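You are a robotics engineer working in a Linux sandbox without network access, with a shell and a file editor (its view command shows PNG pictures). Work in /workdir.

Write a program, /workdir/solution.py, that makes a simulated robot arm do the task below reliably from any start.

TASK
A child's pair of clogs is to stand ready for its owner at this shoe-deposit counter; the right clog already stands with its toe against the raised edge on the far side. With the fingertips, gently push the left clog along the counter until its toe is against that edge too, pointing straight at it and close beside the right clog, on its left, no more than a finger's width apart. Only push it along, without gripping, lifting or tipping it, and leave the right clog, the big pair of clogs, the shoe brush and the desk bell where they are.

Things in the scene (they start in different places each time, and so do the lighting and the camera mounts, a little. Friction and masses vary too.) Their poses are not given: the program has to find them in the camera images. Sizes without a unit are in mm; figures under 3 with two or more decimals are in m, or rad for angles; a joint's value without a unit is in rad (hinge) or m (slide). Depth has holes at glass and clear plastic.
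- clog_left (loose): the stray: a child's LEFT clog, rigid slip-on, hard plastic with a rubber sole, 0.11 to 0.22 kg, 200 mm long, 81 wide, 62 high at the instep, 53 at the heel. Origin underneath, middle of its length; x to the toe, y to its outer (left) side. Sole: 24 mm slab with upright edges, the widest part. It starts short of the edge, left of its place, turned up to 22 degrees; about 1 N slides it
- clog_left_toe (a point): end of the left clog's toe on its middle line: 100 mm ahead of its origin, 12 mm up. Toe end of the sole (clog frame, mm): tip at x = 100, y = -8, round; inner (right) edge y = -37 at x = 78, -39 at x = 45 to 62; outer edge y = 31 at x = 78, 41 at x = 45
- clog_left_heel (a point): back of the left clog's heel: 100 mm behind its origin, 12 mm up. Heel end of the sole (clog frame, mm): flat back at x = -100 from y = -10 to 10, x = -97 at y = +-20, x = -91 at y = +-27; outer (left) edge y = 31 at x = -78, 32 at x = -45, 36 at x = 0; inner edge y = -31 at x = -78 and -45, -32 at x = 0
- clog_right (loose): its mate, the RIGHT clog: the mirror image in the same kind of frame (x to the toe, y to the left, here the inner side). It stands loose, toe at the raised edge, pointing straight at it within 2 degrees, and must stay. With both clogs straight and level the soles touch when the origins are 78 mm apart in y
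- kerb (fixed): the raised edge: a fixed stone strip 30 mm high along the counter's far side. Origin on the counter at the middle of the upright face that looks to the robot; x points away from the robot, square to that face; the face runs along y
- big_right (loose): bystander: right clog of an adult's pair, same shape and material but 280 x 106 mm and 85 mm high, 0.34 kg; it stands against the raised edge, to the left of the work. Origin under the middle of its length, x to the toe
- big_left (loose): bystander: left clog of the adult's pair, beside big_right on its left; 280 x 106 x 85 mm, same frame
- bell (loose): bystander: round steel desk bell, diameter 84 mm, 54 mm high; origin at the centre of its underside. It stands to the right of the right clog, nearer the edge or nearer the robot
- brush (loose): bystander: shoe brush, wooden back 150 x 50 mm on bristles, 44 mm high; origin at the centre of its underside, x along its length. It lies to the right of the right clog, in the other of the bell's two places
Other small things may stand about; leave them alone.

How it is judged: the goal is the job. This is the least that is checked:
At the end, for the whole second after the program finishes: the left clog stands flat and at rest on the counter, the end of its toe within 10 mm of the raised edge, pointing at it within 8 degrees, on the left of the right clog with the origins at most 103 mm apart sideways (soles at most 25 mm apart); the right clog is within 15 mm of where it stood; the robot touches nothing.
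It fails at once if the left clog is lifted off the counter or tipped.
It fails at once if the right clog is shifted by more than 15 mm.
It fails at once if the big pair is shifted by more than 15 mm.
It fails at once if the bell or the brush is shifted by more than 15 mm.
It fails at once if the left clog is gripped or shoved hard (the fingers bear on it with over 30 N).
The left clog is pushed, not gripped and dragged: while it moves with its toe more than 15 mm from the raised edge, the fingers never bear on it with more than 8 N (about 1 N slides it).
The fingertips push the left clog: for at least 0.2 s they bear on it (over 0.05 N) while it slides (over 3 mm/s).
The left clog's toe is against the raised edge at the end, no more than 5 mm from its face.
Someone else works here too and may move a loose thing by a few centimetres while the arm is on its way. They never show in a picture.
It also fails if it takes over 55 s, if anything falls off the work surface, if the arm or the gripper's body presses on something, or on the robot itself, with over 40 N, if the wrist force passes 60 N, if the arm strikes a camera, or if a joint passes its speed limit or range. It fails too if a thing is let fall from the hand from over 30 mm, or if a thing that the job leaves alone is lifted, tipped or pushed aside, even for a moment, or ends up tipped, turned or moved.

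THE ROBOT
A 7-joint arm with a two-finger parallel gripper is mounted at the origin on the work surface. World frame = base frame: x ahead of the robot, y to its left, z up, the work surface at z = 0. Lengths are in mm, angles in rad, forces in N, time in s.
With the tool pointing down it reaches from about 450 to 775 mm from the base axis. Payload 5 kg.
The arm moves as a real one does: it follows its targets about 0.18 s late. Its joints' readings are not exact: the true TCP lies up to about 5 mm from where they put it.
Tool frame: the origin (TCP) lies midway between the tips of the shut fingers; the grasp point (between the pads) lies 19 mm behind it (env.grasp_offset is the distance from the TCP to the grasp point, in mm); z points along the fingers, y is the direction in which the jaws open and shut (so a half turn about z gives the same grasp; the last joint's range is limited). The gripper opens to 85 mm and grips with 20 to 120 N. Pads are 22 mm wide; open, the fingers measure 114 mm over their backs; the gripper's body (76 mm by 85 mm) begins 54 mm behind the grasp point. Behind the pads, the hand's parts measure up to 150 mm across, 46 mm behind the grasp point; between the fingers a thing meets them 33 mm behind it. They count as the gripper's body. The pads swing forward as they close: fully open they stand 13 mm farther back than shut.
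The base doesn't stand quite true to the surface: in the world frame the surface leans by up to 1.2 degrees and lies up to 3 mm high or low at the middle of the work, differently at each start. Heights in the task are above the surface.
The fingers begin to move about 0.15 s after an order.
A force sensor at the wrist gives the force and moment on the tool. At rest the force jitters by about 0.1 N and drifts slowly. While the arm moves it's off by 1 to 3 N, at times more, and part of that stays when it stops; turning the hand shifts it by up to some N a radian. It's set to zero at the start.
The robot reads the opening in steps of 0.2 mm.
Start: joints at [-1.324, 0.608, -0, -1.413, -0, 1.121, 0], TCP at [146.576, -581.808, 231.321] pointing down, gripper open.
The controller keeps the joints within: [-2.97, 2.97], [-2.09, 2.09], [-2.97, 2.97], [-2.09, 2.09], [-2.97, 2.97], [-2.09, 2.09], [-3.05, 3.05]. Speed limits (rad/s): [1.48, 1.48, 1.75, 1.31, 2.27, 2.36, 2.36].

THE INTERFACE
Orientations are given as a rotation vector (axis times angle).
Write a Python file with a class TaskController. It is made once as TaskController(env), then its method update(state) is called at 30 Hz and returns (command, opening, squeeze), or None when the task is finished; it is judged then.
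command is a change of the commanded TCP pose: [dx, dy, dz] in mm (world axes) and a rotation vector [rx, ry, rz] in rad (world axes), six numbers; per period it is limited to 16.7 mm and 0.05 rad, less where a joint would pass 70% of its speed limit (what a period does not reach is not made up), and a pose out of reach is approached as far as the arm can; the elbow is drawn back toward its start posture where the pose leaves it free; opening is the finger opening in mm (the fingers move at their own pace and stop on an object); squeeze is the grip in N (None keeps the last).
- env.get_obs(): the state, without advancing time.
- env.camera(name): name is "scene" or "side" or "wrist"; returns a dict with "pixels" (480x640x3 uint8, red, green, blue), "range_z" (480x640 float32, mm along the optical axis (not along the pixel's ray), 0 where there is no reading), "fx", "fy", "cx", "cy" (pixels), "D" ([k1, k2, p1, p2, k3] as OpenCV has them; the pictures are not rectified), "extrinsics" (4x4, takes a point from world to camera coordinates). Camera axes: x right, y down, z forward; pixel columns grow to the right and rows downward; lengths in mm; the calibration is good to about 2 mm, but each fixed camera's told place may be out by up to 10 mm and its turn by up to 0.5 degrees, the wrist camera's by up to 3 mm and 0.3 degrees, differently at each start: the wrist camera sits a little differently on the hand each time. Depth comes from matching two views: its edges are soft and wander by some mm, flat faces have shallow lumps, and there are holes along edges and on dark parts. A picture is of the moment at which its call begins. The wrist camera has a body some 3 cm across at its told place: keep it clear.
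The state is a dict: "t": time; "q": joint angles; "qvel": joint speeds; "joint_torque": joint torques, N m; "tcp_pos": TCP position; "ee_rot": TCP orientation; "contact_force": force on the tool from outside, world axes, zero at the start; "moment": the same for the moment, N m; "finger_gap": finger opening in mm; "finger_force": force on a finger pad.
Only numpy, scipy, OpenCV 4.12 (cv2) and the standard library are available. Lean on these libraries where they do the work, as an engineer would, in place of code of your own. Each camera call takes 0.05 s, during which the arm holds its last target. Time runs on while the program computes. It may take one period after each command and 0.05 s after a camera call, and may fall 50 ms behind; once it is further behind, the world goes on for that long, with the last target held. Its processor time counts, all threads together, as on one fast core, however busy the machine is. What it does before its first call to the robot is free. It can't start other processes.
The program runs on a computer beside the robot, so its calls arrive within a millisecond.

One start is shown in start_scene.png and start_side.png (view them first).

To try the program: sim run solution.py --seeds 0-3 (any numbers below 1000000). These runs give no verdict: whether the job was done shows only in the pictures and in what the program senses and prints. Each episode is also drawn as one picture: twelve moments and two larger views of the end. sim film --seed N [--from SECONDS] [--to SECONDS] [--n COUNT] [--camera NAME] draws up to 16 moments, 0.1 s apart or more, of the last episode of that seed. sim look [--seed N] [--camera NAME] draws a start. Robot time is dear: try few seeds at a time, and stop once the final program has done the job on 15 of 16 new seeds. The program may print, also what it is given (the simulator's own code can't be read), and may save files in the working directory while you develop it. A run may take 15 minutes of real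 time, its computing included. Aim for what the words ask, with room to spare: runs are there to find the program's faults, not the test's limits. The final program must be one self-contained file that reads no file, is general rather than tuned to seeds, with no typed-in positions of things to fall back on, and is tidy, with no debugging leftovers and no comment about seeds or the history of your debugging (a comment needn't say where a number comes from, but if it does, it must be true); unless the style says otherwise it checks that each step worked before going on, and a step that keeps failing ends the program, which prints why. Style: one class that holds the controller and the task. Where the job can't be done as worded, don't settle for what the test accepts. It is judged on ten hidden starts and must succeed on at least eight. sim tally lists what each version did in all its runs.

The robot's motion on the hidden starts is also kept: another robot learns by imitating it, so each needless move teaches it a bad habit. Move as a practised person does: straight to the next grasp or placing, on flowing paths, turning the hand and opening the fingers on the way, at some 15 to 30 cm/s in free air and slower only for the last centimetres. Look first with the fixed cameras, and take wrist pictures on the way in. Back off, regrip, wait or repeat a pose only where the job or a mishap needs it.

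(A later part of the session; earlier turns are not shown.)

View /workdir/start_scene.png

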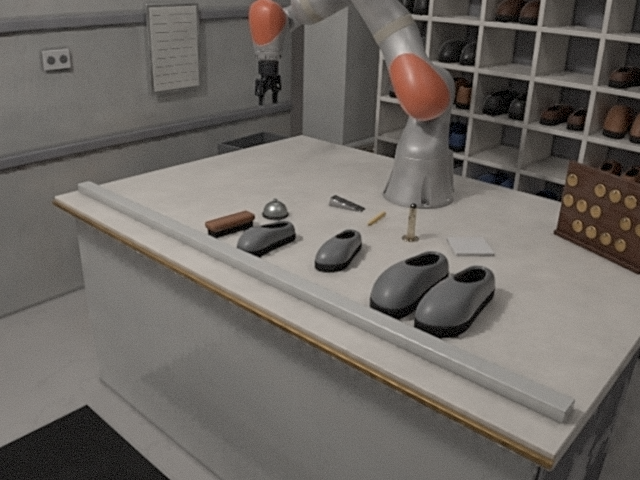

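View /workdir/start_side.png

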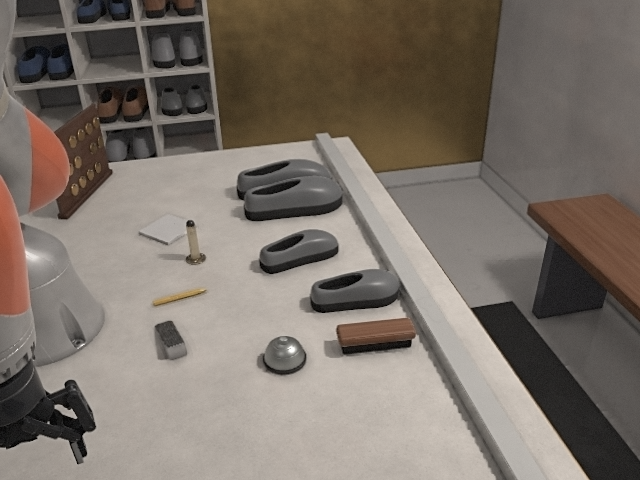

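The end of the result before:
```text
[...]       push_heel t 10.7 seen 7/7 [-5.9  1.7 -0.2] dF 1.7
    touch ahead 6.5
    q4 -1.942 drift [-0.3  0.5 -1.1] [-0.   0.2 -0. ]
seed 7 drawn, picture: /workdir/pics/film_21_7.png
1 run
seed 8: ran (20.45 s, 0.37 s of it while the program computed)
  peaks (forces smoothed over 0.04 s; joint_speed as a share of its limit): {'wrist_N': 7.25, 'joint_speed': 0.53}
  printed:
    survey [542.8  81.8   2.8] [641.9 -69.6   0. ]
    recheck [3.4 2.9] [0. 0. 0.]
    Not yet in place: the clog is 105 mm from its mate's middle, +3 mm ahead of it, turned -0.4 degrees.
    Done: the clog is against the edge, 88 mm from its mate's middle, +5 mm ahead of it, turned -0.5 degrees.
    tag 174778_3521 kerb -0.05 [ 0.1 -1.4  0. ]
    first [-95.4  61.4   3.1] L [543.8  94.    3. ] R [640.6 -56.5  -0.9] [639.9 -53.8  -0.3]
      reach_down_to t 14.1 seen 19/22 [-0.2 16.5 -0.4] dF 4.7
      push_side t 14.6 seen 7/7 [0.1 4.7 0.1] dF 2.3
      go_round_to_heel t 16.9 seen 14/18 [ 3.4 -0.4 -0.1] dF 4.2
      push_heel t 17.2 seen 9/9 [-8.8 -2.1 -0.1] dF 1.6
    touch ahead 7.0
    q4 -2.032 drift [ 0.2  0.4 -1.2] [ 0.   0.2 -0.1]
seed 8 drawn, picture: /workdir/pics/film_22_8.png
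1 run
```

```bash
cd /workdir; cat solution.py
```

```text
"""Push a child's left clog up to the raised edge, close beside its mate.

Two strokes are made with the tips of the parted fingers, both steered by the wrist
camera: one on the clog's outer side, which straightens it and brings it in line with
its place, and one on its heel, which ends when the toe is felt to meet the edge.

Lengths are in mm, angles in rad.  A planar pose is (x, y, yaw).  A hand pose is
(x, y, z, heading, tilt, opening): the point midway between the leading edges of the
fingertips, the direction those edges face, how far the hand leans back from them,
and the finger opening.
"""
from collections import deque

import cv2
import numpy as np
from scipy import ndimage
from scipy.interpolate import BSpline, PchipInterpolator
from scipy.optimize import least_squares
from scipy.spatial.transform import Rotation

PERIOD = 1 / 30
LEFT, RIGHT = 1, -1             # sign of y in each clog's shape

# The left clog in its own frame: edges of the sole, and the upper as arches along x.
SOLE_X = [-100, -97, -91, -78, -45, 0, 45, 62, 78, 90, 97, 100]
SOLE_OUTER = [10, 20, 27, 31, 32, 36, 41, 37, 31, 19, 5, -7.9]
SOLE_INNER = [-10, -20, -27, -31, -31, -32, -39, -39, -37, -30, -19, -8.1]
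SOLE_TOP = 24
UPPER_X = [-100, -97, -91, -78, -45, 0, 25, 50, 75, 90, 100]
UPPER_TOP = [24, 41, 49.7, 52.4, 57, 61, 61.7, 59.2, 51, 38.4, 24]
UPPER_SQUARENESS = ([-100, -70, 0, 75], [2.7, 3.0, 3.5, 2.1])
MOUTH_X, MOUTH_HALF_LENGTH, MOUTH_HALF_WIDTH = -36.8, 49, 21.7
FOOTBED, SHELL = 26, 4
SHAPE_ORIGIN = np.array([115, 55, 0])   # the clog's origin in its distance grid
TOE = 100
KERB_HEIGHT = 30

# The job.
TOUCHING = 78                   # distance between the origins when the soles touch
SPACING = TOUCHING + 10
MAX_SPACING = TOUCHING + 18
MAX_SKEW = np.radians(5)
MAX_SHORTFALL = 2               # of the left toe behind the right one
ATTEMPTS = 3
TIME_LIMIT = 50

# The hand.
PAD_HALF_WIDTH = 11
WRIST_TO_TCP = 300
MIN_WRIST_RADIUS = 428          # nearer the base the elbow runs out of travel
MIN_HEEL_RADIUS = 455           # from here on the heel is pushed with an upright hand
TIP_HEIGHT = 11                 # the fingertips bear on the sole
SIDE_OPENING, HEEL_OPENING = 70, 28
SIDE_TILT = np.radians(8)       # keeps the knuckles off the upper
SIDE_CONTACT = np.array([4, 36.5, np.radians(-84)])     # the hand in the clog's frame
HEEL_CONTACT = np.array([-101, 0, 0])

# Motion (mm/s, mm/s^2) and force (N).
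FREE_SPEED, NEAR_SPEED, PUSH_SPEED, MEET_SPEED, CREEP_SPEED = 290, 190, 70, 35, 10
SPEED_UP, SLOW_DOWN, PUSH_SLOW_DOWN = 500, 170, 80
MAX_SHIFT, MAX_TURN = 15, 0.042     # per period
TURN_LEVER = 150                # mm of path that a radian of turning counts for
PIVOT_AHEAD = 50                # pushed at the heel, the clog turns about this point
CREEP_LENGTH = 2                # the creep starts this far short of the right clog's toe
TOUCH_FORCE, BUMP_FORCE, JAM_FORCE = 2, 6, 9


class TaskController:
    def __init__(self, env):
        self.env = env
        self.shape = self.clog_distance_grid()
        self.rays = {}
        self.state = None
        self.hand = None            # commanded hand pose
        self.sent = None            # commanded TCP position and rotation
        self.mount_error = np.zeros(3)
        self.counter = None         # the plane z = a x + b y + c
        self.kerb_yaw = None
        self.clogs = {}
        self.first_sight = None     # the counter and the clogs as the side camera saw them
        self.seen_at = {LEFT: -np.inf, RIGHT: -np.inf}
        self.pictured_at = -np.inf
        self.owed_time = 0.0
        self.push_start = self.rest_force = self.clog_from_hand = None
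        self.steps = self.run()

    def update(self, state):
        self.state = state
        return next(self.steps, None)

    # ------------------------------------------------------------------ the task

    def run(self):
        self.sent = self.state["tcp_pos"].copy(), Rotation.from_rotvec(self.state["ee_rot"])
        self.hand = self.measured_hand(self.state)
        try:
            self.calibrate_wrist_camera()
            self.survey()
            yield from self.place_clog()
        except RuntimeError as reason:
            print(f"Stopped: {reason}.")
            if self.counter is not None and self.hand[2] < 80:
                yield from self.withdraw()

    def place_clog(self):
        for _ in range(ATTEMPTS):
            if self.needs_side_push():
                yield from self.reach_down_to(SIDE_CONTACT, SIDE_TILT, SIDE_OPENING)
                yield from self.push_side()
                yield from self.go_round_to_heel()
            else:
                yield from self.reach_down_to(HEEL_CONTACT, 0, HEEL_OPENING)
            touched = yield from self.push_heel()
            yield from self.withdraw()
            fault = self.inspect(touched)
            if fault is None:
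                return
            if touched and not self.needs_side_push() and self.misplacement()[0] > -MAX_SHORTFALL:
                raise RuntimeError(f"{fault}, and there is no room to push it straight")
            print(f"Not yet in place: {fault}.")
        raise RuntimeError(f"the clog is still not in place after {ATTEMPTS} attempts")

    def needs_side_push(self):
        _, aside, skew = self.misplacement()
        return aside > 6 or (aside > -2 and abs(skew) > MAX_SKEW)

    def meeting_speed(self):
        """A clog that may already stand at the kerb is met at a creep."""
        return MEET_SPEED if self.misplacement()[0] < -15 else CREEP_SPEED

    def place(self):
        """The left clog's goal: level with its mate and square to the kerb."""
        return self.compose([*self.clogs[RIGHT][:2], self.kerb_yaw], [0, SPACING, 0])

    def misplacement(self, pose=None):
        """How far the left clog, or a pose, is ahead of, left of and turned from the goal."""
        return self.relative(self.place(), self.clogs[LEFT] if pose is None else pose)

    def reach_down_to(self, contact, tilt, opening):
        """Come over the clogs, watching them, and down until the tips meet the sole."""
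        start, began = self.hand.copy(), self.state["t"]

        def route(clog):
            meet = self.hand_at(clog, contact, TIP_HEIGHT, tilt, opening)
            low = self.hand_at(clog, self.compose(contact, [-24, 0, 0]), TIP_HEIGHT, tilt, opening)
            high = low + [0, 0, 170, 0, 0, 0]
            via = (start + high) / 2
            radius = (np.hypot(*start[:2]) + np.hypot(*high[:2])) / 2
            via[:2] *= radius / np.hypot(*via[:2]) + np.hypot(*(high - start)[:2]) / 4000
            via[2] = max(start[2], high[2])
            return [start, via, high, low, meet]

        def watch():
            if self.hand[2] < 90 and min(self.seen_at.values()) < began:
                raise RuntimeError("the wrist camera did not find both clogs on the way in")
            if self.hand[2] < 35 and self.first_sight is not None:
                self.recheck_right_clog()
            else:
                self.watch(0.3 if self.hand[2] > 120 else 0.15)

        yield from self.travel(route, FREE_SPEED, 0, self.meeting_speed(), watch)

    def push_side(self):
        """Slide the clog across until it is in line with its place, straightening it."""
        speed = self.begin_push()
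        while True:
            clog = self.follow_push()
            ahead, aside, skew = self.misplacement(clog)
            # A clog that is not yet straight may use up part of the gap.
            remaining = aside + 1.5 + np.clip(np.degrees(abs(skew)) - 2, 0, 4)
            if remaining < 0.3:
                return
            speed, step = self.pace(speed, PUSH_SPEED, remaining, 15, PUSH_SLOW_DOWN)
            step = min(step, remaining)
            turn = np.clip(-skew / max(aside - 15, 12), -1 / 110, 1 / 110) * step
            # The clog goes the way the fingers face; more forward if its heel would be
            # too near the base to reach, less if little room is left for the heel stroke.
            facing = skew + SIDE_CONTACT[2] + np.pi / 2
            too_near = MIN_HEEL_RADIUS - np.hypot(*self.compose(clog, HEEL_CONTACT)[:2])
            slant = np.clip(np.arctan2(too_near, remaining + 10), facing, facing + 0.25)
            slant = np.clip(slant, 0, 0.5) * np.clip((-ahead - 45) / 30, 0, 1)
            moved = self.compose(self.place(), [ahead + np.tan(slant) * step, aside - step, skew + turn])
            yield self.carry(clog, moved, SIDE_CONTACT, SIDE_TILT)

    def go_round_to_heel(self):
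        """Leave the clog's side and swing round the corner of its heel."""
        tilt, opening = self.hand[4:]
        self.clogs[LEFT] = self.carried_clog()
        here = self.relative(self.clogs[LEFT], self.hand[[0, 1, 3]])

        def route(clog):
            return [self.hand_at(clog, here, TIP_HEIGHT, tilt, opening),
                    self.hand_at(clog, here + [-8, 20, 0], 18, tilt, opening),
                    self.hand_at(clog, [-100, 60, np.radians(-52)], 22, 0, HEEL_OPENING),
                    self.hand_at(clog, [-130, 10, np.radians(-3)], 16, 0, HEEL_OPENING),
                    self.hand_at(clog, HEEL_CONTACT + [-18, 0, 0], TIP_HEIGHT, 0, HEEL_OPENING),
                    self.hand_at(clog, HEEL_CONTACT, TIP_HEIGHT, 0, HEEL_OPENING)]

        yield from self.travel(route, NEAR_SPEED, 15, self.meeting_speed(), lambda: self.watch(0.25))

    def push_heel(self):
        """Steer the clog up to the kerb; tells whether its toe was felt to arrive."""
        speed = self.begin_push()
        forward = np.array([np.cos(self.kerb_yaw), np.sin(self.kerb_yaw), 0])
        resistance = deque(maxlen=15)
        while True:
            # Pictures make the arm falter, which would upset the feel for the kerb.
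            creeping = self.misplacement(self.carried_clog())[0] > -CREEP_LENGTH
            clog = self.carried_clog() if creeping else self.follow_push()
            ahead, aside, skew = self.misplacement(clog)
            resistance.append(-self.state["contact_force"] @ forward)
            steady = self.state["t"] - self.pictured_at > 0.25
            if resistance[-1] - np.median(resistance) > (TOUCH_FORCE if steady else BUMP_FORCE):
                return True
            if ahead > 20:
                return False
            if aside < TOUCHING - SPACING - 4:
                raise RuntimeError("the clog is running into its mate")
            speed, step = self.pace(speed, PUSH_SPEED, -ahead - CREEP_LENGTH, CREEP_SPEED, PUSH_SLOW_DOWN)
            # Aim the pivot back at its line if it strays, but be straight by the kerb.
            stray = aside + PIVOT_AHEAD * np.sin(skew)
            stray -= np.clip(stray, -2, 2)
            aim = np.clip(-stray / 80, -0.06, 0.06) * np.clip((-ahead - 35) / 40, 0, 1)
            turn = 0 if creeping else np.clip((aim - skew) / 30, -1 / 250, 1 / 250) * step
            crab = np.clip(-stray / 60, -0.05, 0.05) * step
            moved = self.compose(clog, [step, crab - PIVOT_AHEAD * turn, turn])
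            yield self.carry(clog, moved, HEEL_CONTACT, 0)

    def withdraw(self):
        """Draw the fingers back from the clog and up to where both clogs are in view."""
        start = self.hand.copy()

        def beside(ahead, aside, up, tilt):
            x, y, heading = self.compose(start[[0, 1, 3]], [ahead, aside, 0])
            return np.array([x, y, start[2] + up, heading, start[4] + tilt, start[5]])

        route = [beside(-4, 0, 0, 0), beside(-20, 0, 0, 0), beside(-14, 0, 70, 0), beside(0, -25, 125, 0.2)]
        yield self.command(route[0])
        yield from self.travel(lambda _: route, NEAR_SPEED, 30, 40)
        for _ in range(6):
            yield self.command(self.hand)

    def inspect(self, touched):
        """Say what is wrong with the result, or None if nothing is."""
        if not self.watch(0):
            raise RuntimeError("the left clog is not to be seen where it was pushed")
        ahead, aside, skew = self.misplacement()
        report = (f"{SPACING + aside:.0f} mm from its mate's middle, {ahead:+.0f} mm ahead of it, "
                  f"turned {np.degrees(skew):+.1f} degrees")
        if not touched or ahead < -MAX_SHORTFALL:
            return f"the toe has not reached the edge ({report})"
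        if SPACING + aside > MAX_SPACING or abs(skew) > MAX_SKEW:
            return f"the clog is {report}"
        print(f"Done: the clog is against the edge, {report}.")
        return None

    # -------------------------------------------------------------------- motion

    def travel(self, route, top_speed, speed, end_speed, watch=None):
        """Follow a spline whose control poses, route(clog), move with the left clog."""
        anchor = self.clogs[LEFT].copy()
        count = len(route(anchor))
        knots = np.r_[0, 0, np.linspace(0, 1, count - 1), 1, 1]
        grid, u = np.linspace(0, 1, 200), 0.0
        while u < 1:
            if watch:
                watch()
                self.check_time()
            shift = self.clogs[LEFT] - anchor
            size = np.linalg.norm(shift * [1, 1, TURN_LEVER])
            anchor += shift * min(0.25, 4 / max(size, 1e-6))
            spline = BSpline(knots, np.array(route(anchor)), 2)
            links = np.diff(spline(grid)[:, :5], axis=0) * [1, 1, 1, TURN_LEVER, TURN_LEVER]
            length = np.r_[0, np.cumsum(np.linalg.norm(links, axis=1))]
            done = np.interp(u, grid, length)
            # Near the clog, let the route catch up with it before going on down.
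            limit = top_speed * (0.25 if size > 10 and length[-1] - done < 160 else 1)
            speed, step = self.pace(speed, limit, length[-1] - done, end_speed, SLOW_DOWN)
            u = np.interp(done + step, length, grid)
            yield self.command(spline(u))

    def pace(self, speed, top_speed, remaining, end_speed, braking):
        """The next speed and step; time lost to pictures is made up over a few steps."""
        extra = min(self.owed_time, 0.5 * PERIOD)
        self.owed_time -= extra
        dt = PERIOD + extra
        wanted = min(top_speed, np.sqrt(end_speed ** 2 + 2 * braking * max(remaining, 0)))
        speed = np.clip(wanted, speed - 2 * SPEED_UP * dt, speed + SPEED_UP * dt)
        return speed, speed * dt

    def begin_push(self):
        """Take the clog as resting on the fingertips from here on; returns the speed."""
        self.push_start = self.hand[[0, 1, 3]]
        self.rest_force = self.state["contact_force"].copy()
        self.clog_from_hand = self.relative(self.push_start, self.clogs[LEFT])
        return self.meeting_speed()

    def follow_push(self):
        """Check that the push goes well and learn how the clog sits on the fingertips."""
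        self.check_time()
        if np.linalg.norm(self.state["contact_force"] - self.rest_force) > JAM_FORCE:
            raise RuntimeError("the clog does not slide freely")
        hand = self.measured_hand(self.state)[[0, 1, 3]]
        if self.watch(0.15) and self.relative(self.push_start, hand)[0] > 3:
< truncated lines 305-307 >
...           raise RuntimeError("the wrist camera lost sight of the clog during a push")
        return self.carried_clog()

    def carried_clog(self):
        """Where the pushed clog will be once the arm has caught up with its target."""
        return self.compose(self.hand[[0, 1, 3]], self.clog_from_hand)

    def carry(self, clog, moved, contact, tilt):
        """Move the hand as the clog is to move, never turning far off the face it pushes."""
        held = self.relative(clog, self.hand[[0, 1, 3]])
        twist = held[2] - contact[2]
        if abs(twist) > np.radians(9) and twist * (moved[2] - clog[2]) > 0:
            moved = np.array([*moved[:2], clog[2]])
        pose = self.hand_at(moved, held, TIP_HEIGHT, tilt, self.hand[5])
        pose[2] = self.hand[2] + np.clip(pose[2] - self.hand[2], -0.3, 0.3)
        return self.command(pose)

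    def check_time(self):
        if self.state["t"] > TIME_LIMIT:
            raise RuntimeError("time is running out")

    def hand_at(self, clog, pose, height, tilt, opening):
        """Hand pose from a pose in the clog's frame, leaning forward if near the base."""
        x, y, heading = self.compose(clog, pose)
        outward = np.cos(heading - np.arctan2(y, x))
        if outward > 0.5:
            room = np.hypot(x, y) - PAD_HALF_WIDTH * outward - MIN_WRIST_RADIUS
            tilt = min(tilt, room / (WRIST_TO_TCP * outward))
        return np.array([x, y, self.counter @ [x, y, 1] + height, heading, tilt, opening])

    @staticmethod
    def tip_in_tool(opening):
        return np.array([PAD_HALF_WIDTH, 0, -13 * (opening / 85) ** 2.7])

    def measured_hand(self, state):
        rotation = Rotation.from_rotvec(state["ee_rot"])
        tip = state["tcp_pos"] + rotation.apply(self.tip_in_tool(state["finger_gap"]))
        heading, pitch, _ = rotation.as_euler("ZYX")
        return np.array([*tip, heading, -pitch, state["finger_gap"]])

    def command(self, hand):
        """A step toward a hand pose; what exceeds one period's limit is sent later."""
        rotation = Rotation.from_euler("ZYX", [hand[3], -hand[4], np.pi])
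        shift = hand[:3] - rotation.apply(self.tip_in_tool(hand[5])) - self.sent[0]
        turn = (rotation * self.sent[1].inv()).as_rotvec()
        excess = max(1, np.linalg.norm(shift) / MAX_SHIFT, np.linalg.norm(turn) / MAX_TURN)
        shift, turn = shift / excess, turn / excess
        self.hand = np.array(hand)
        self.sent = self.sent[0] + shift, Rotation.from_rotvec(turn) * self.sent[1]
        return np.r_[shift, turn], float(hand[5]), 20.0

    @staticmethod
    def compose(frame, pose):
        c, s = np.cos(frame[2]), np.sin(frame[2])
        return np.array(frame) + [c * pose[0] - s * pose[1], s * pose[0] + c * pose[1], pose[2]]

    @staticmethod
    def relative(frame, pose):
        c, s = np.cos(frame[2]), np.sin(frame[2])
        dx, dy, turn = np.subtract(pose, frame)
        return np.array([c * dx + s * dy, c * dy - s * dx, turn])

    # ---------------------------------------------------------------- perception

    def calibrate_wrist_camera(self):
        """The open finger pads, whose place is known, show how the camera sits."""
        state = self.state
        tool = Rotation.from_rotvec(state["ee_rot"]).inv()
        points = tool.apply(self.cloud("wrist", 2, 0.1) - state["tcp_pos"])
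        pads = points[(abs(points[:, 2] + 29) < 11) & (abs(points[:, 0]) < 20)]
        one, other = pads[pads[:, 1] > 0, 1], pads[pads[:, 1] < 0, 1]
        if min(len(one), len(other)) > 50:
            error = [np.percentile(pads[:, 0], 80) - PAD_HALF_WIDTH, (np.median(one) + np.median(other)) / 2, 0]
            self.mount_error = np.clip(error, -4, 4)

    def survey(self):
        """Find the counter, the kerb's direction and both clogs with the side camera."""
        points = self.cloud("side", 2, 0.2)
        points = points[(np.hypot(points[:, 0], points[:, 1]) < 950) & (points[:, 0] > 250)
                        & (abs(points[:, 1]) < 500) & (abs(points[:, 2] - 40) < 80)]
        counter = self.fit_plane(points, np.zeros(3), (25, 12, 6, 4))
        if counter is None:
            raise RuntimeError("the side camera does not show the counter")
        points = self.level(points, counter)
        self.clogs = self.find_clogs(points)

        # The kerb's near face: the first points at half its height, strip by strip.
        toe = self.clogs[RIGHT][0] + TOE
        face = points[(abs(points[:, 0] - toe) < 35) & (abs(points[:, 2] - KERB_HEIGHT / 2) < 10)]
        strips = [strip for y in np.arange(-500, 500, 40)
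                  if len(strip := face[abs(face[:, 1] - y) < 20]) > 4]
        if len(strips) < 6:
            raise RuntimeError("no raised edge is seen at the right clog's toe")
        x, y, _ = np.array([np.median(strip, axis=0) for strip in strips]).T
        line = least_squares(lambda k: k[0] * y + k[1] - x, [0, np.median(x)], loss="cauchy", f_scale=2)
        self.kerb_yaw = -np.arctan(line.x[0])
        self.counter, self.first_sight = counter, (counter, dict(self.clogs))

    def find_clogs(self, points):
        """Try the shape at each summit of about a clog's height; keep the two best fits."""
        corner, cell = points[:, :2].min(0), 8
        cells = ((points[:, :2] - corner) // cell).astype(int)
        heights = np.zeros(cells.max(0) + 1)
        np.maximum.at(heights, tuple(cells.T), points[:, 2])
        summits = (heights == ndimage.maximum_filter(heights, 11)) & (heights > 50) & (heights < 74)
        trials = []
        for summit in corner + cell * (np.argwhere(summits) + 0.5):
            about = points[np.linalg.norm(points[:, :2] - summit, axis=1) < 200]
            guess = self.search_clog(about, np.r_[summit - [20, 0], 0], LEFT)
            pose = self.fit_clog(about, guess, LEFT)
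            trials.append((self.misfit(about, pose, LEFT), pose))
        found = []
        for misfit, pose in sorted(trials, key=lambda trial: trial[0]):
            if misfit < 5 and all(np.hypot(*(pose - other)[:2]) > 60 for other in found):
                found.append(pose)
        if len(found) < 2:
            raise RuntimeError("the side camera does not show both of the child's clogs")
        right, left = sorted(found[:2], key=lambda pose: pose[1])
        return {LEFT: left, RIGHT: self.fit_clog(points, right, RIGHT)}

    def recheck_right_clog(self):
        """Catch a move of the right clog made since the wrist camera passed over it."""
        (counter, first), self.first_sight = self.first_sight, None
        points = self.cloud("side", 2, 0.2)
        self.owed_time = 0.05
        points = self.level(points[np.linalg.norm(points[:, :2] - first[RIGHT][:2], axis=1) < 170], counter)
        pose = self.fit_clog(points, self.search_clog(points, first[RIGHT], RIGHT), RIGHT)
        if self.misfit(points, pose, RIGHT) > 0.75 * self.misfit(points, first[RIGHT], RIGHT):
            return
        # The left clog, known to both cameras, tells whether the move is already counted.
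        expected = pose + self.clogs[LEFT] - first[LEFT]
        choices = self.clogs[RIGHT], self.clogs[RIGHT] + pose - first[RIGHT]
        self.clogs[RIGHT] = min(choices, key=lambda choice: np.hypot(*(choice - expected)[:2]))

    def watch(self, interval):
        """Take a wrist picture, at most one per interval; tells if it showed the left clog."""
        now, state = self.state["t"], self.state
        if now - self.pictured_at < interval or np.hypot(*(self.hand[:2] - self.clogs[LEFT][:2])) > 330:
            return False
        self.pictured_at = now
        self.owed_time = 0.05
        rotation = Rotation.from_rotvec(state["ee_rot"])
        points = self.cloud("wrist", 6, 0.35) - rotation.apply(self.mount_error)
        in_tool = (points - state["tcp_pos"]) @ rotation.as_matrix()
        points = points[(in_tool[:, 2] > 3) | (in_tool[:, 0] > np.where(in_tool[:, 2] > -55, 14, 25))]
        counter = self.fit_plane(points, self.counter, (15, 5, 2))
        if counter is not None:
            self.counter = counter
        points = self.level(points, self.counter)

        # From low down too little of the right clog is in view.
        for side in (LEFT, RIGHT) if self.hand[2] > 90 else (LEFT,):
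            pose = self.track_clog(points, side)
            if pose is not None:
                self.clogs[side], self.seen_at[side] = pose, now
        return self.seen_at[LEFT] == now

    def track_clog(self, points, side):
        """A clog's pose: where it last was or, if it was moved, nearby.  None if unseen."""
        last = self.clogs[side]
        x, y, _ = self.in_clog(points, last, side)
        points = points[(abs(x) < 160) & (abs(y) < 100)]
        x, y, _ = self.in_clog(points, self.clogs[-side], -side)
        points = points[(abs(x) > TOE + 4) | (abs(y) > 43)]
        if (points[:, 2] > 40).sum() < 120:
            return None
        pose = self.fit_clog(points, last, side)
        if not self.is_clog(points, pose, side):
            pose = self.fit_clog(points, self.search_clog(points, last, side), side)
        return pose if self.is_clog(points, pose, side) else None

    def cloud(self, name, stride, min_facing):
        """World points from a camera, without the smeared ones behind depth edges."""
        shot = self.env.camera(name)
        depth = shot["range_z"][::stride, ::stride]
        if (name, stride) not in self.rays:
            matrix = np.array([[shot["fx"], 0, shot["cx"]], [0, shot["fy"], shot["cy"]], [0, 0, 1]])
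            pixels = stride * np.dstack(np.indices(depth.shape, np.float32)[::-1]).reshape(-1, 1, 2)
            rays = cv2.undistortPoints(pixels, matrix, np.asarray(shot["D"])).reshape(*depth.shape, 2)
            self.rays[name, stride] = np.dstack([rays, np.ones_like(depth)])
        points = self.rays[name, stride] * np.where(depth > 0, depth, np.nan)[..., None]
        normals = np.cross(np.gradient(points, axis=0), np.gradient(points, axis=1))
        facing = abs((normals * points).sum(2))
        keep = facing > min_facing * np.linalg.norm(normals, axis=2) * np.linalg.norm(points, axis=2)
        extrinsics = np.asarray(shot["extrinsics"])
        return (points[keep] - extrinsics[:3, 3]) @ extrinsics[:3, :3]

    @staticmethod
    def fit_plane(points, plane, tolerances):
        """Refine a plane on the points ever closer to it; None if there are too few."""
        points = points[::max(1, len(points) // 3000)]
        terms = np.c_[points[:, :2], np.ones(len(points))]
        for tolerance in tolerances:
            near = abs(terms @ plane - points[:, 2]) < tolerance
            if near.sum() < 300:
                return None
            plane = np.linalg.lstsq(terms[near], points[near, 2], rcond=None)[0]
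        return plane

    @staticmethod
    def level(points, plane):
        """Points as their foot on the plane and their height above it."""
        height = points[:, 2] - points[:, :2] @ plane[:2] - plane[2]
        return np.c_[points[:, :2] + np.outer(height, plane[:2]), height]

    @staticmethod
    def clog_distance_grid():
        """Signed distance to the left clog's surface, on a 1 mm grid."""
        x, y, z = np.ogrid[-115:116, -55:56, 0:76]
        along = np.clip(x, -TOE, TOE)
        outer = PchipInterpolator(SOLE_X, SOLE_OUTER)(along)
        inner = PchipInterpolator(SOLE_X, SOLE_INNER)(along)
        across = abs(2 * y - outer - inner) / (outer - inner)
        power = np.interp(along, *UPPER_SQUARENESS)
        arch = np.clip(1 - (across / 0.97) ** power, 0, 1) ** (1 / power)
        top = SOLE_TOP + (PchipInterpolator(UPPER_X, UPPER_TOP)(along) - SOLE_TOP) * arch
        solid = (abs(x) <= TOE) & (across <= 1) & (z <= top)
        mouth = np.hypot((x - MOUTH_X) / MOUTH_HALF_LENGTH, y / MOUTH_HALF_WIDTH) < 1
        solid &= ~((mouth | (ndimage.distance_transform_edt(solid) > SHELL)) & (z > FOOTBED))
        distance = ndimage.distance_transform_edt(~solid) - ndimage.distance_transform_edt(solid)
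        return ndimage.gaussian_filter(distance - 0.5 * np.sign(distance), 0.8)

    @staticmethod
    def in_clog(points, pose, side):
        """Coordinates (3, ..., n) of points in the frame of a clog at one pose or many."""
        x, y, yaw = np.moveaxis(np.asarray(pose), -1, 0)[..., None]
        dx, dy = points[:, 0] - x, points[:, 1] - y
        c, s = np.cos(yaw), np.sin(yaw)
        return np.array(np.broadcast_arrays(c * dx + s * dy, side * (c * dy - s * dx), points[:, 2]))

    def distance(self, points, pose, side):
        cells = (self.in_clog(points, pose, side).T + SHAPE_ORIGIN).T
        return ndimage.map_coordinates(self.shape, cells, order=1, mode="nearest")

    def search_clog(self, points, guess, side):
        """The pose, within some centimetres of the guess, that explains most points."""
        x, y, z = self.in_clog(points, guess, side)
        points = points[(abs(x) < 150) & (abs(y) < 95) & (z > 10) & (z < 70)]
        points = points[::1 + len(points) // 80]
        poses = guess + np.mgrid[-50:51:10, -48:49:8, -0.45:0.46:0.15].reshape(3, -1).T
        return poses[np.minimum(abs(self.distance(points, poses, side)), 7).sum(1).argmin()]

    def fit_clog(self, points, start, side):
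        """Refine a clog's pose on the points about it, leaving out any kerb at its toe."""
        x, y, z = self.in_clog(points, start, side)
        near = points[(abs(x) < TOE + 12) & (abs(y) < 52) & (z > 8) & (z < 75)
                      & ((x < TOE - 20) | (z > KERB_HEIGHT + 6))]
        if len(near) < 100:
            return start
        near = near[::1 + len(near) // 700]
        nudges = np.diag([0.5, 0.5, 0.005])

        def slopes(change):
            ends = self.distance(near, start + change + np.array([nudges, -nudges]), side)
            return (ends[0] - ends[1]).T / (2 * nudges.diagonal())

        return start + least_squares(
            lambda change: self.distance(near, start + change, side), np.zeros(3), slopes,
            loss="soft_l1", f_scale=1.5, x_scale=[10, 10, 0.1], ftol=1e-3, max_nfev=12).x

    def misfit(self, points, pose, side):
        """Mean capped distance from a clog's surface of the points over its footprint."""
        x, y, _ = self.in_clog(points, pose, side)
        covered = points[(abs(x) < TOE - 5) & (abs(y) < 34)]
        if len(covered) < 80:
            return 12
        return np.where(covered[:, 2] < 5, 12, abs(self.distance(covered, pose, side))).clip(max=12).mean()

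    def is_clog(self, points, pose, side):
        """Whether enough of a clog is seen at this pose, with the shape it should have."""
        x, y, _ = self.in_clog(points, pose, side)
        covered = np.flatnonzero((abs(x) < TOE - 8) & (abs(y) < 28))
        fitting = covered[abs(self.distance(points[covered], pose, side)) < 3]
        return (len(fitting) > max(100, 0.85 * len(covered))
                and np.ptp(x[fitting]) > 60 and np.ptp(y[fitting]) > 40)
```

```bash
cd /workdir; python3 - <<'E'
s=open('solution.py').read()
def rep(a,b):
    global s
    assert s.count(a)==1,a
    s=s.replace(a,b)
rep('''            if self.hand[2] < 90 and min(self.seen_at.values()) < began:
''','''            unsure = self.seen_at[RIGHT] < began or self.state["t"] - self.seen_at[LEFT] > 0.8
            if unsure and 70 < self.hand[2] < 90:
''')
rep('''            via = (start + high) / 2
''','''            # Bow the way outward, so that the arm swings about its base.
            via = (start + high) / 2
''')
rep('''            self.survey()
            yield from self.place_clog()''','''            self.retry(self.survey)
            yield from self.place_clog()''')
rep('''    def place_clog(self):''','''    @staticmethod
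    def retry(look):
        for _ in range(ATTEMPTS - 1):
            try:
                return look()
            except RuntimeError as reason:
                print(f"Looking again: {reason}.")
        return look()

    def place_clog(self):''')
rep("# The kerb's near face: the first points at half its height, strip by strip.","# A line through the kerb's near face, taken strip by strip at about half its height.")
rep('''            error = [np.percentile(pads[:, 0], 80) - PAD_HALF_WIDTH, (np.median(one) + np.median(other)) / 2, 0]
            self.mount_error = np.clip(error, -4, 4)''','''            front, middle = np.percentile(pads[:, 0], 80), (np.median(one) + np.median(other)) / 2
            self.mount_error = np.clip([front - PAD_HALF_WIDTH, middle, 0], -4, 4)''')
open('solution.py','w').write(s)
E
sim run solution.py --seeds 100-107 | grep -v drawn
cat > mont.py <<'E'
import cv2,glob,sys,os,numpy as np
ims=[]
for s in range(int(sys.argv[1]),int(sys.argv[2])+1):
    im=cv2.imread(max(glob.glob('pics/film_*_%d.png'%s),key=os.path.getmtime)); a=im[675:1000,150:560]; b=cv2.resize(im[790:1050,780:1080],(375,325))
    x=np.hstack([a,b]); cv2.putText(x,str(s),(5,25),0,.8,(0,0,255),2); ims.append(x)
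cv2.imwrite('a.png',np.vstack([np.hstack(ims[i:i+2]) for i in range(0,len(ims),2)]))
E
python3 mont.py 100 107
```

View /workdir/a.png

```text
seed 100: ran (13.6 s, 0.05 s of it while the program computed)
  peaks (forces smoothed over 0.04 s; joint_speed as a share of its limit): {'wrist_N': 5.58, 'joint_speed': 0.45}
  printed:
    Done: the clog is against the edge, 86 mm from its mate's middle, +3 mm ahead of it, turned -0.7 degrees.
seed 101: ran (13.64 s, 0.06 s of it while the program computed)
  peaks (forces smoothed over 0.04 s; joint_speed as a share of its limit): {'wrist_N': 5.38, 'joint_speed': 0.45}
  printed:
    Done: the clog is against the edge, 87 mm from its mate's middle, +2 mm ahead of it, turned -0.8 degrees.
seed 102: ran (13.97 s)
  peaks (forces smoothed over 0.04 s; joint_speed as a share of its limit): {'wrist_N': 7.09, 'joint_speed': 0.44}
  printed:
    Done: the clog is against the edge, 88 mm from its mate's middle, +2 mm ahead of it, turned -0.5 degrees.
seed 103: ran (13.56 s, 0.09 s of it while the program computed)
  peaks (forces smoothed over 0.04 s; joint_speed as a share of its limit): {'wrist_N': 6.49, 'joint_speed': 0.44}
  printed:
    Done: the clog is against the edge, 88 mm from its mate's middle, +2 mm ahead of it, turned -0.9 degrees.
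seed 104: ran (13.53 s, 0.07 s of it while the program computed)
  peaks (forces smoothed over 0.04 s; joint_speed as a share of its limit): {'wrist_N': 5.37, 'joint_speed': 0.45}
  printed:
    Done: the clog is against the edge, 88 mm from its mate's middle, +2 mm ahead of it, turned -0.7 degrees.
seed 105: ran (13.2 s)
  peaks (forces smoothed over 0.04 s; joint_speed as a share of its limit): {'wrist_N': 5.02, 'joint_speed': 0.44}
  printed:
    Done: the clog is against the edge, 88 mm from its mate's middle, +1 mm ahead of it, turned -0.3 degrees.
seed 106: ran (13.73 s)
  peaks (forces smoothed over 0.04 s; joint_speed as a share of its limit): {'wrist_N': 5.57, 'joint_speed': 0.44}
  printed:
    Done: the clog is against the edge, 89 mm from its mate's middle, +2 mm ahead of it, turned -0.3 degrees.
seed 107: ran (12.47 s, 0.05 s of it while the program computed)
  peaks (forces smoothed over 0.04 s; joint_speed as a share of its limit): {'wrist_N': 7.98, 'joint_speed': 0.45}
  printed:
    Done: the clog is against the edge, 88 mm from its mate's middle, +2 mm ahead of it, turned -1.1 degrees.
8 run
```

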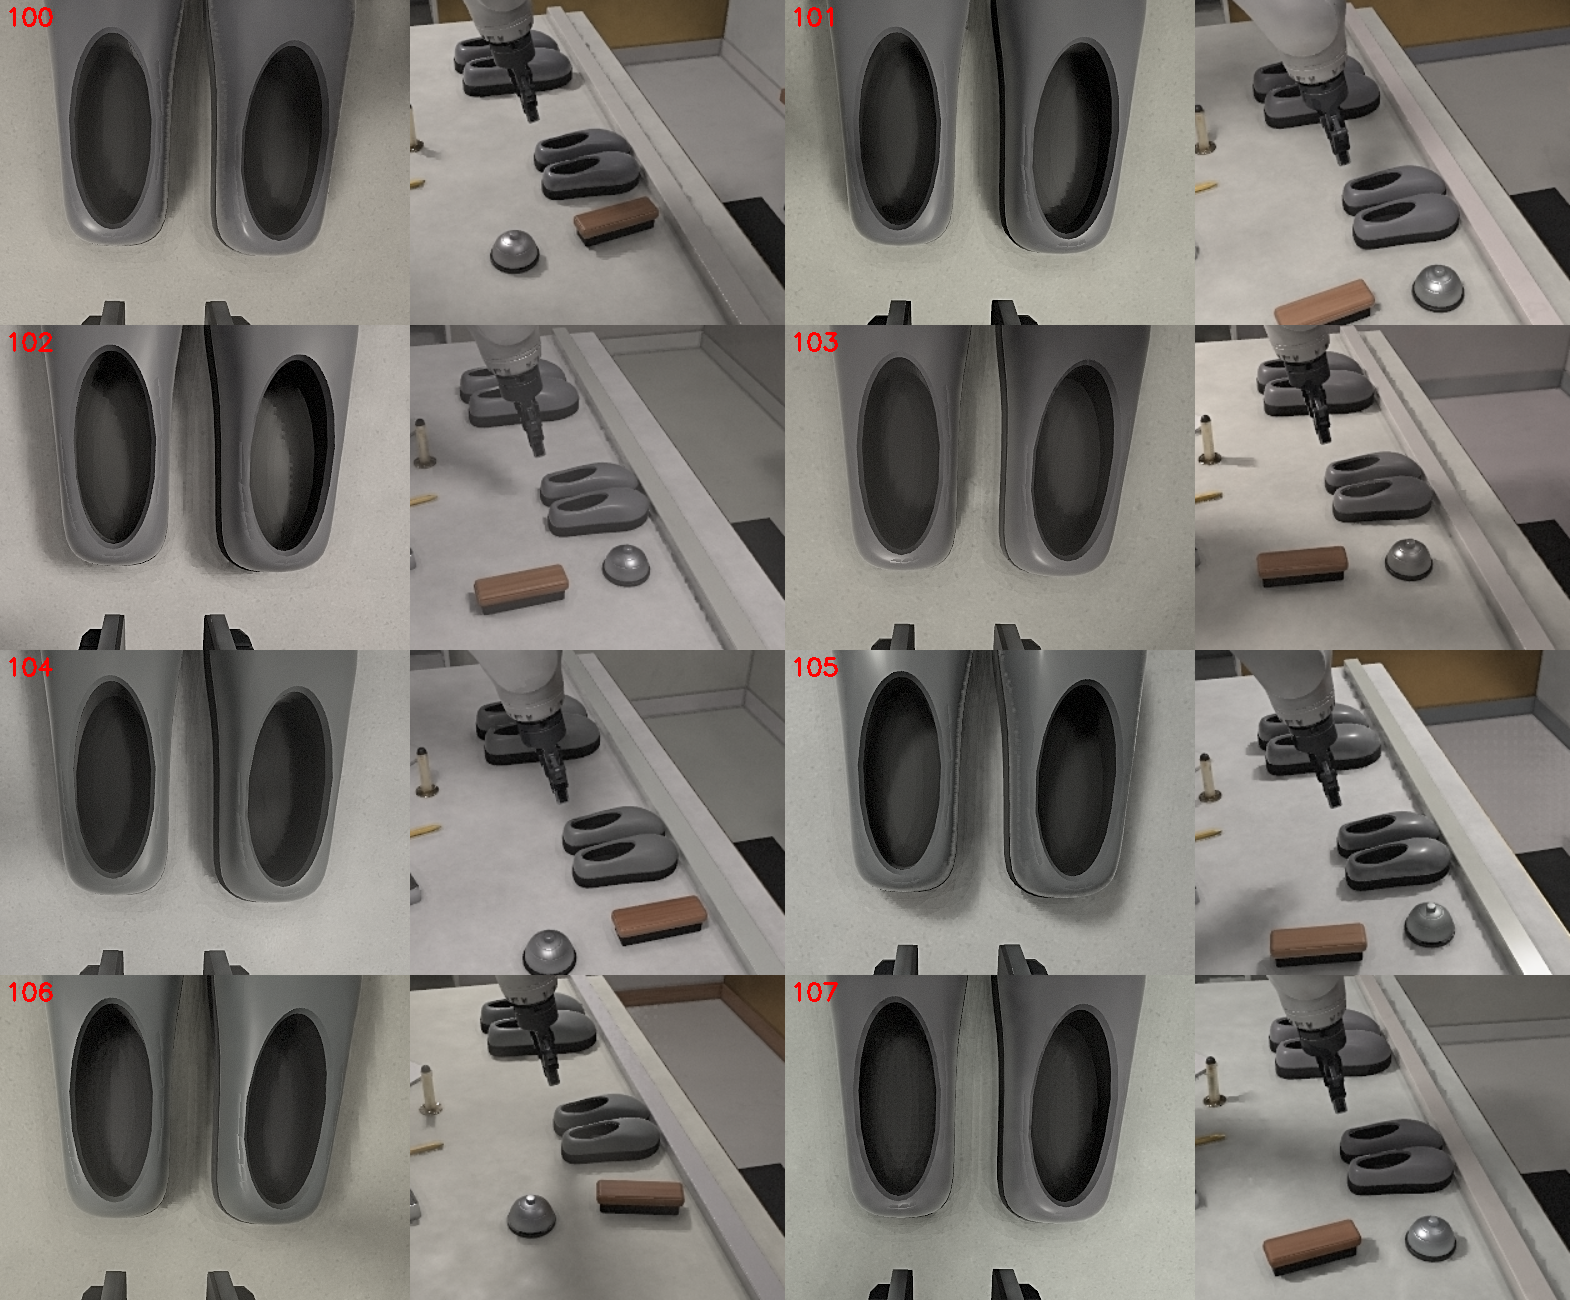

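```bash
cd /workdir; sim run solution.py --seeds 108-115 | grep -v drawn; python3 mont.py 108 115; sim tally
```

View /workdir/a.png

```text
seed 108: ran (12.92 s)
  peaks (forces smoothed over 0.04 s; joint_speed as a share of its limit): {'wrist_N': 6.41, 'joint_speed': 0.45}
  printed:
    Done: the clog is against the edge, 88 mm from its mate's middle, +2 mm ahead of it, turned -0.6 degrees.
seed 109: ran (13.37 s, 0.08 s of it while the program computed)
  peaks (forces smoothed over 0.04 s; joint_speed as a share of its limit): {'wrist_N': 6.28, 'joint_speed': 0.45}
  printed:
    Done: the clog is against the edge, 85 mm from its mate's middle, +3 mm ahead of it, turned -1.2 degrees.
seed 110: ran (12.47 s)
  peaks (forces smoothed over 0.04 s; joint_speed as a share of its limit): {'wrist_N': 5.83, 'joint_speed': 0.46}
  printed:
    Done: the clog is against the edge, 87 mm from its mate's middle, +2 mm ahead of it, turned -0.7 degrees.
seed 111: ran (12.83 s)
  peaks (forces smoothed over 0.04 s; joint_speed as a share of its limit): {'wrist_N': 5.64, 'joint_speed': 0.44}
  printed:
    Done: the clog is against the edge, 88 mm from its mate's middle, +1 mm ahead of it, turned -1.2 degrees.
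seed 112: ran (13.18 s, 0.05 s of it while the program computed)
  peaks (forces smoothed over 0.04 s; joint_speed as a share of its limit): {'wrist_N': 5.9, 'joint_speed': 0.45}
  printed:
    Done: the clog is against the edge, 88 mm from its mate's middle, +2 mm ahead of it, turned -1.3 degrees.
seed 113: ran (12.97 s, 0.06 s of it while the program computed)
  peaks (forces smoothed over 0.04 s; joint_speed as a share of its limit): {'wrist_N': 7.09, 'joint_speed': 0.47}
  printed:
    Done: the clog is against the edge, 88 mm from its mate's middle, +2 mm ahead of it, turned -1.1 degrees.
seed 114: ran (13.8 s, 0.07 s of it while the program computed)
  peaks (forces smoothed over 0.04 s; joint_speed as a share of its limit): {'wrist_N': 6.18, 'joint_speed': 0.44}
  printed:
    Done: the clog is against the edge, 86 mm from its mate's middle, +2 mm ahead of it, turned -0.7 degrees.
seed 115: ran (12.57 s)
  peaks (forces smoothed over 0.04 s; joint_speed as a share of its limit): {'wrist_N': 6.36, 'joint_speed': 0.46}
  printed:
    Done: the clog is against the edge, 87 mm from its mate's middle, +2 mm ahead of it, turned -0.5 degrees.
8 run
version 1, cap.py: 6 runs, on seeds 0-5; peak wrist force 0 N, highest fall 0 mm, largest shift of a thing to be left alone 0 mm
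version 2, cap2.py: 1 runs, on seeds 0; peak wrist force 2 N, highest fall 0 mm, largest shift of a thing to be left alone 0 mm
version 3, dbg.py: 1 runs, on seeds 0; peak wrist force 0 N, highest fall 0 mm, largest shift of a thing to be left alone 0 mm
version 4, dbg.py: 1 runs, on seeds 0; peak wrist force 0 N, highest fall 0 mm, largest shift of a thing to be left alone 0 mm
version 5, dbg.py: 1 runs, on seeds 0; peak wrist force 8 N, highest fall 0 mm, largest shift of a thing to be left alone 0 mm
version 6, dbg.py: 1 runs, on seeds 0; peak wrist force 10 N, highest fall 0 mm, largest shift of a thing to be left alone 0 mm
version 7, dbg.py: 4 runs, on seeds 0-3; peak wrist force 8 N, highest fall 0 mm, largest shift of a thing to be left alone 0 mm
version 8, dbg.py: 4 runs, on seeds 2-5; peak wrist force 7 N, highest fall 0 mm, largest shift of a thing to be left alone 0 mm
version 9, dbgA.py: 1 runs, on seeds 6; peak wrist force 6 N, highest fall 0 mm, largest shift of a thing to be left alone 0 mm
version 10, dbgB.py: 1 runs, on seeds 7; peak wrist force 5 N, highest fall 0 mm, largest shift of a thing to be left alone 0 mm
version 11, dbgC.py: 1 runs, on seeds 8; peak wrist force 7 N, highest fall 0 mm, largest shift of a thing to be left alone 0 mm
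version 12, solution.py as it stands: 16 runs, on seeds 100-115; peak wrist force 8 N, highest fall 0 mm, largest shift of a thing to be left alone 0 mm
```

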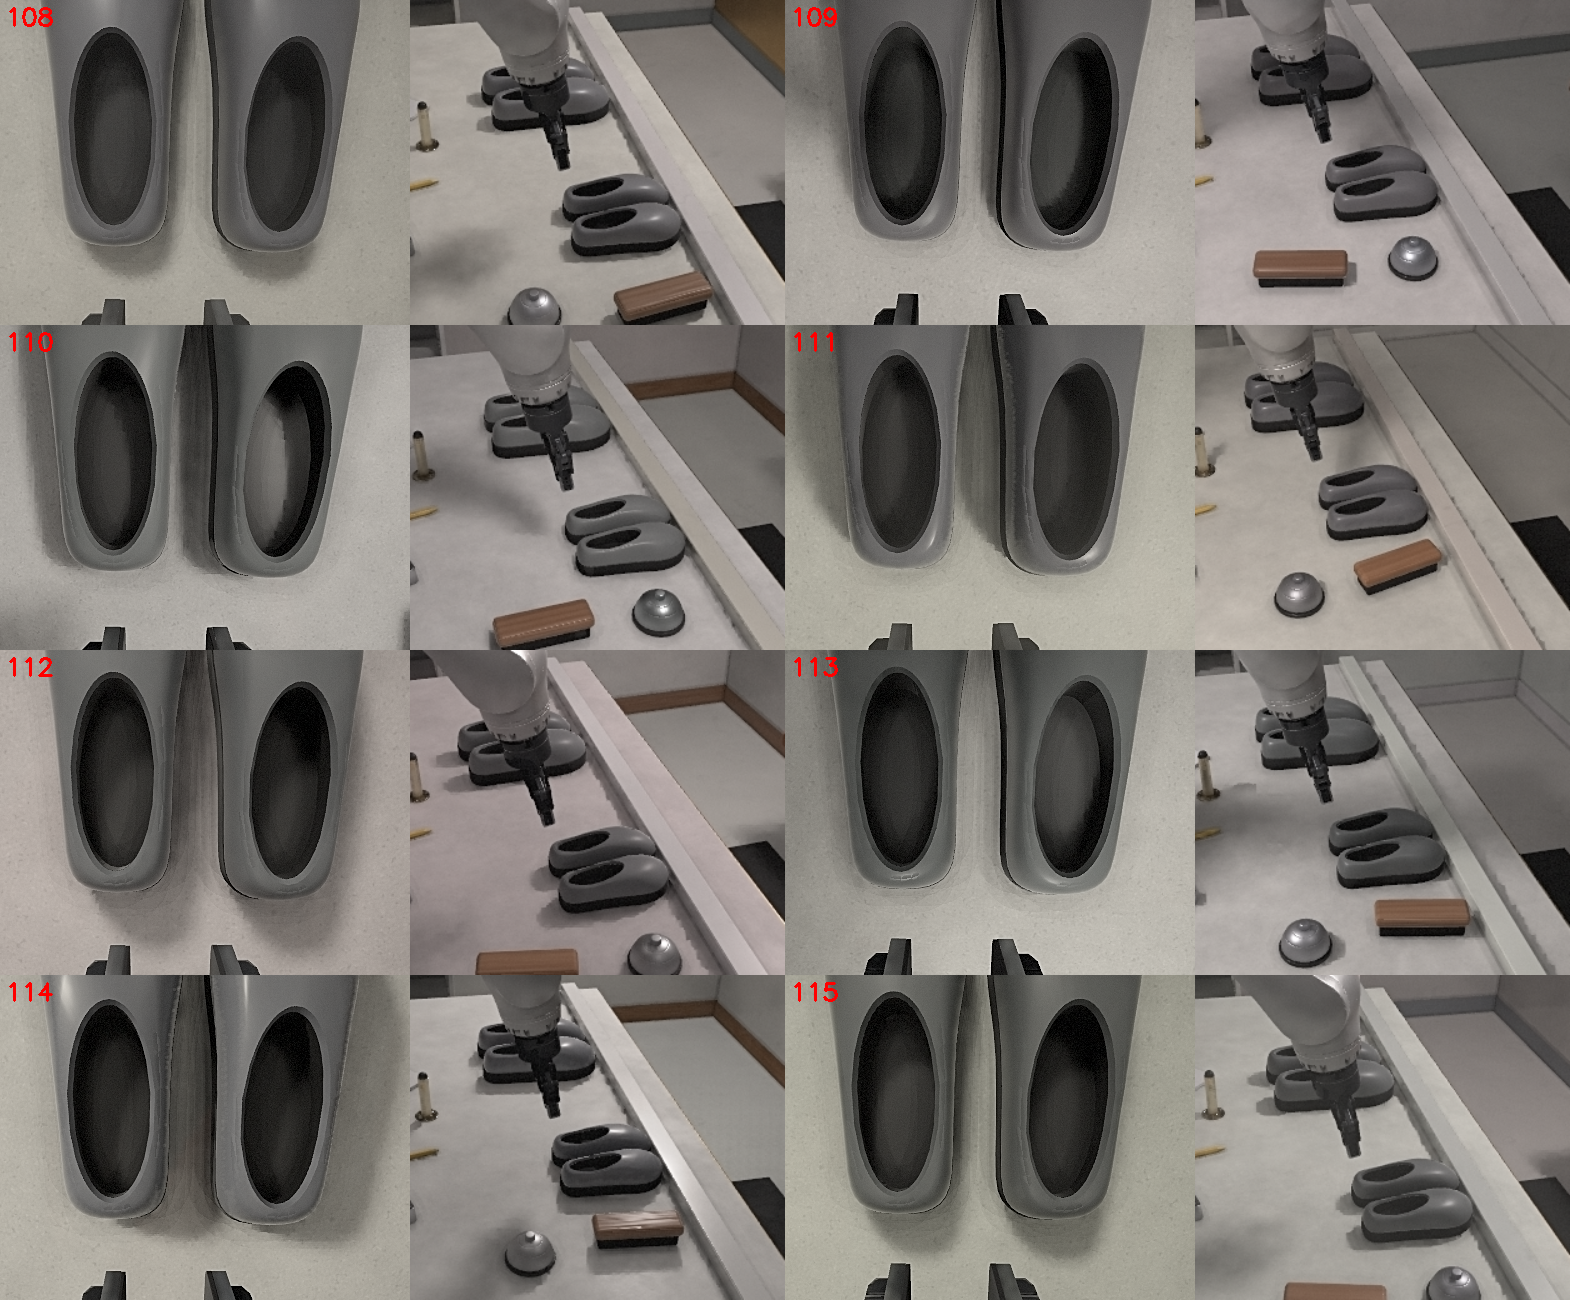

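```bash
cd /workdir; rm -rf data __pycache__ cap*.py dbg*.py f[ABC].py m.py m2.py mont.py off*.py rep.py sat.py show.py v.py v[234].py L.npy o.txt a.png b.png c.png; ls
```

```text
pics
solution.py
start_scene.png
start_side.png
```

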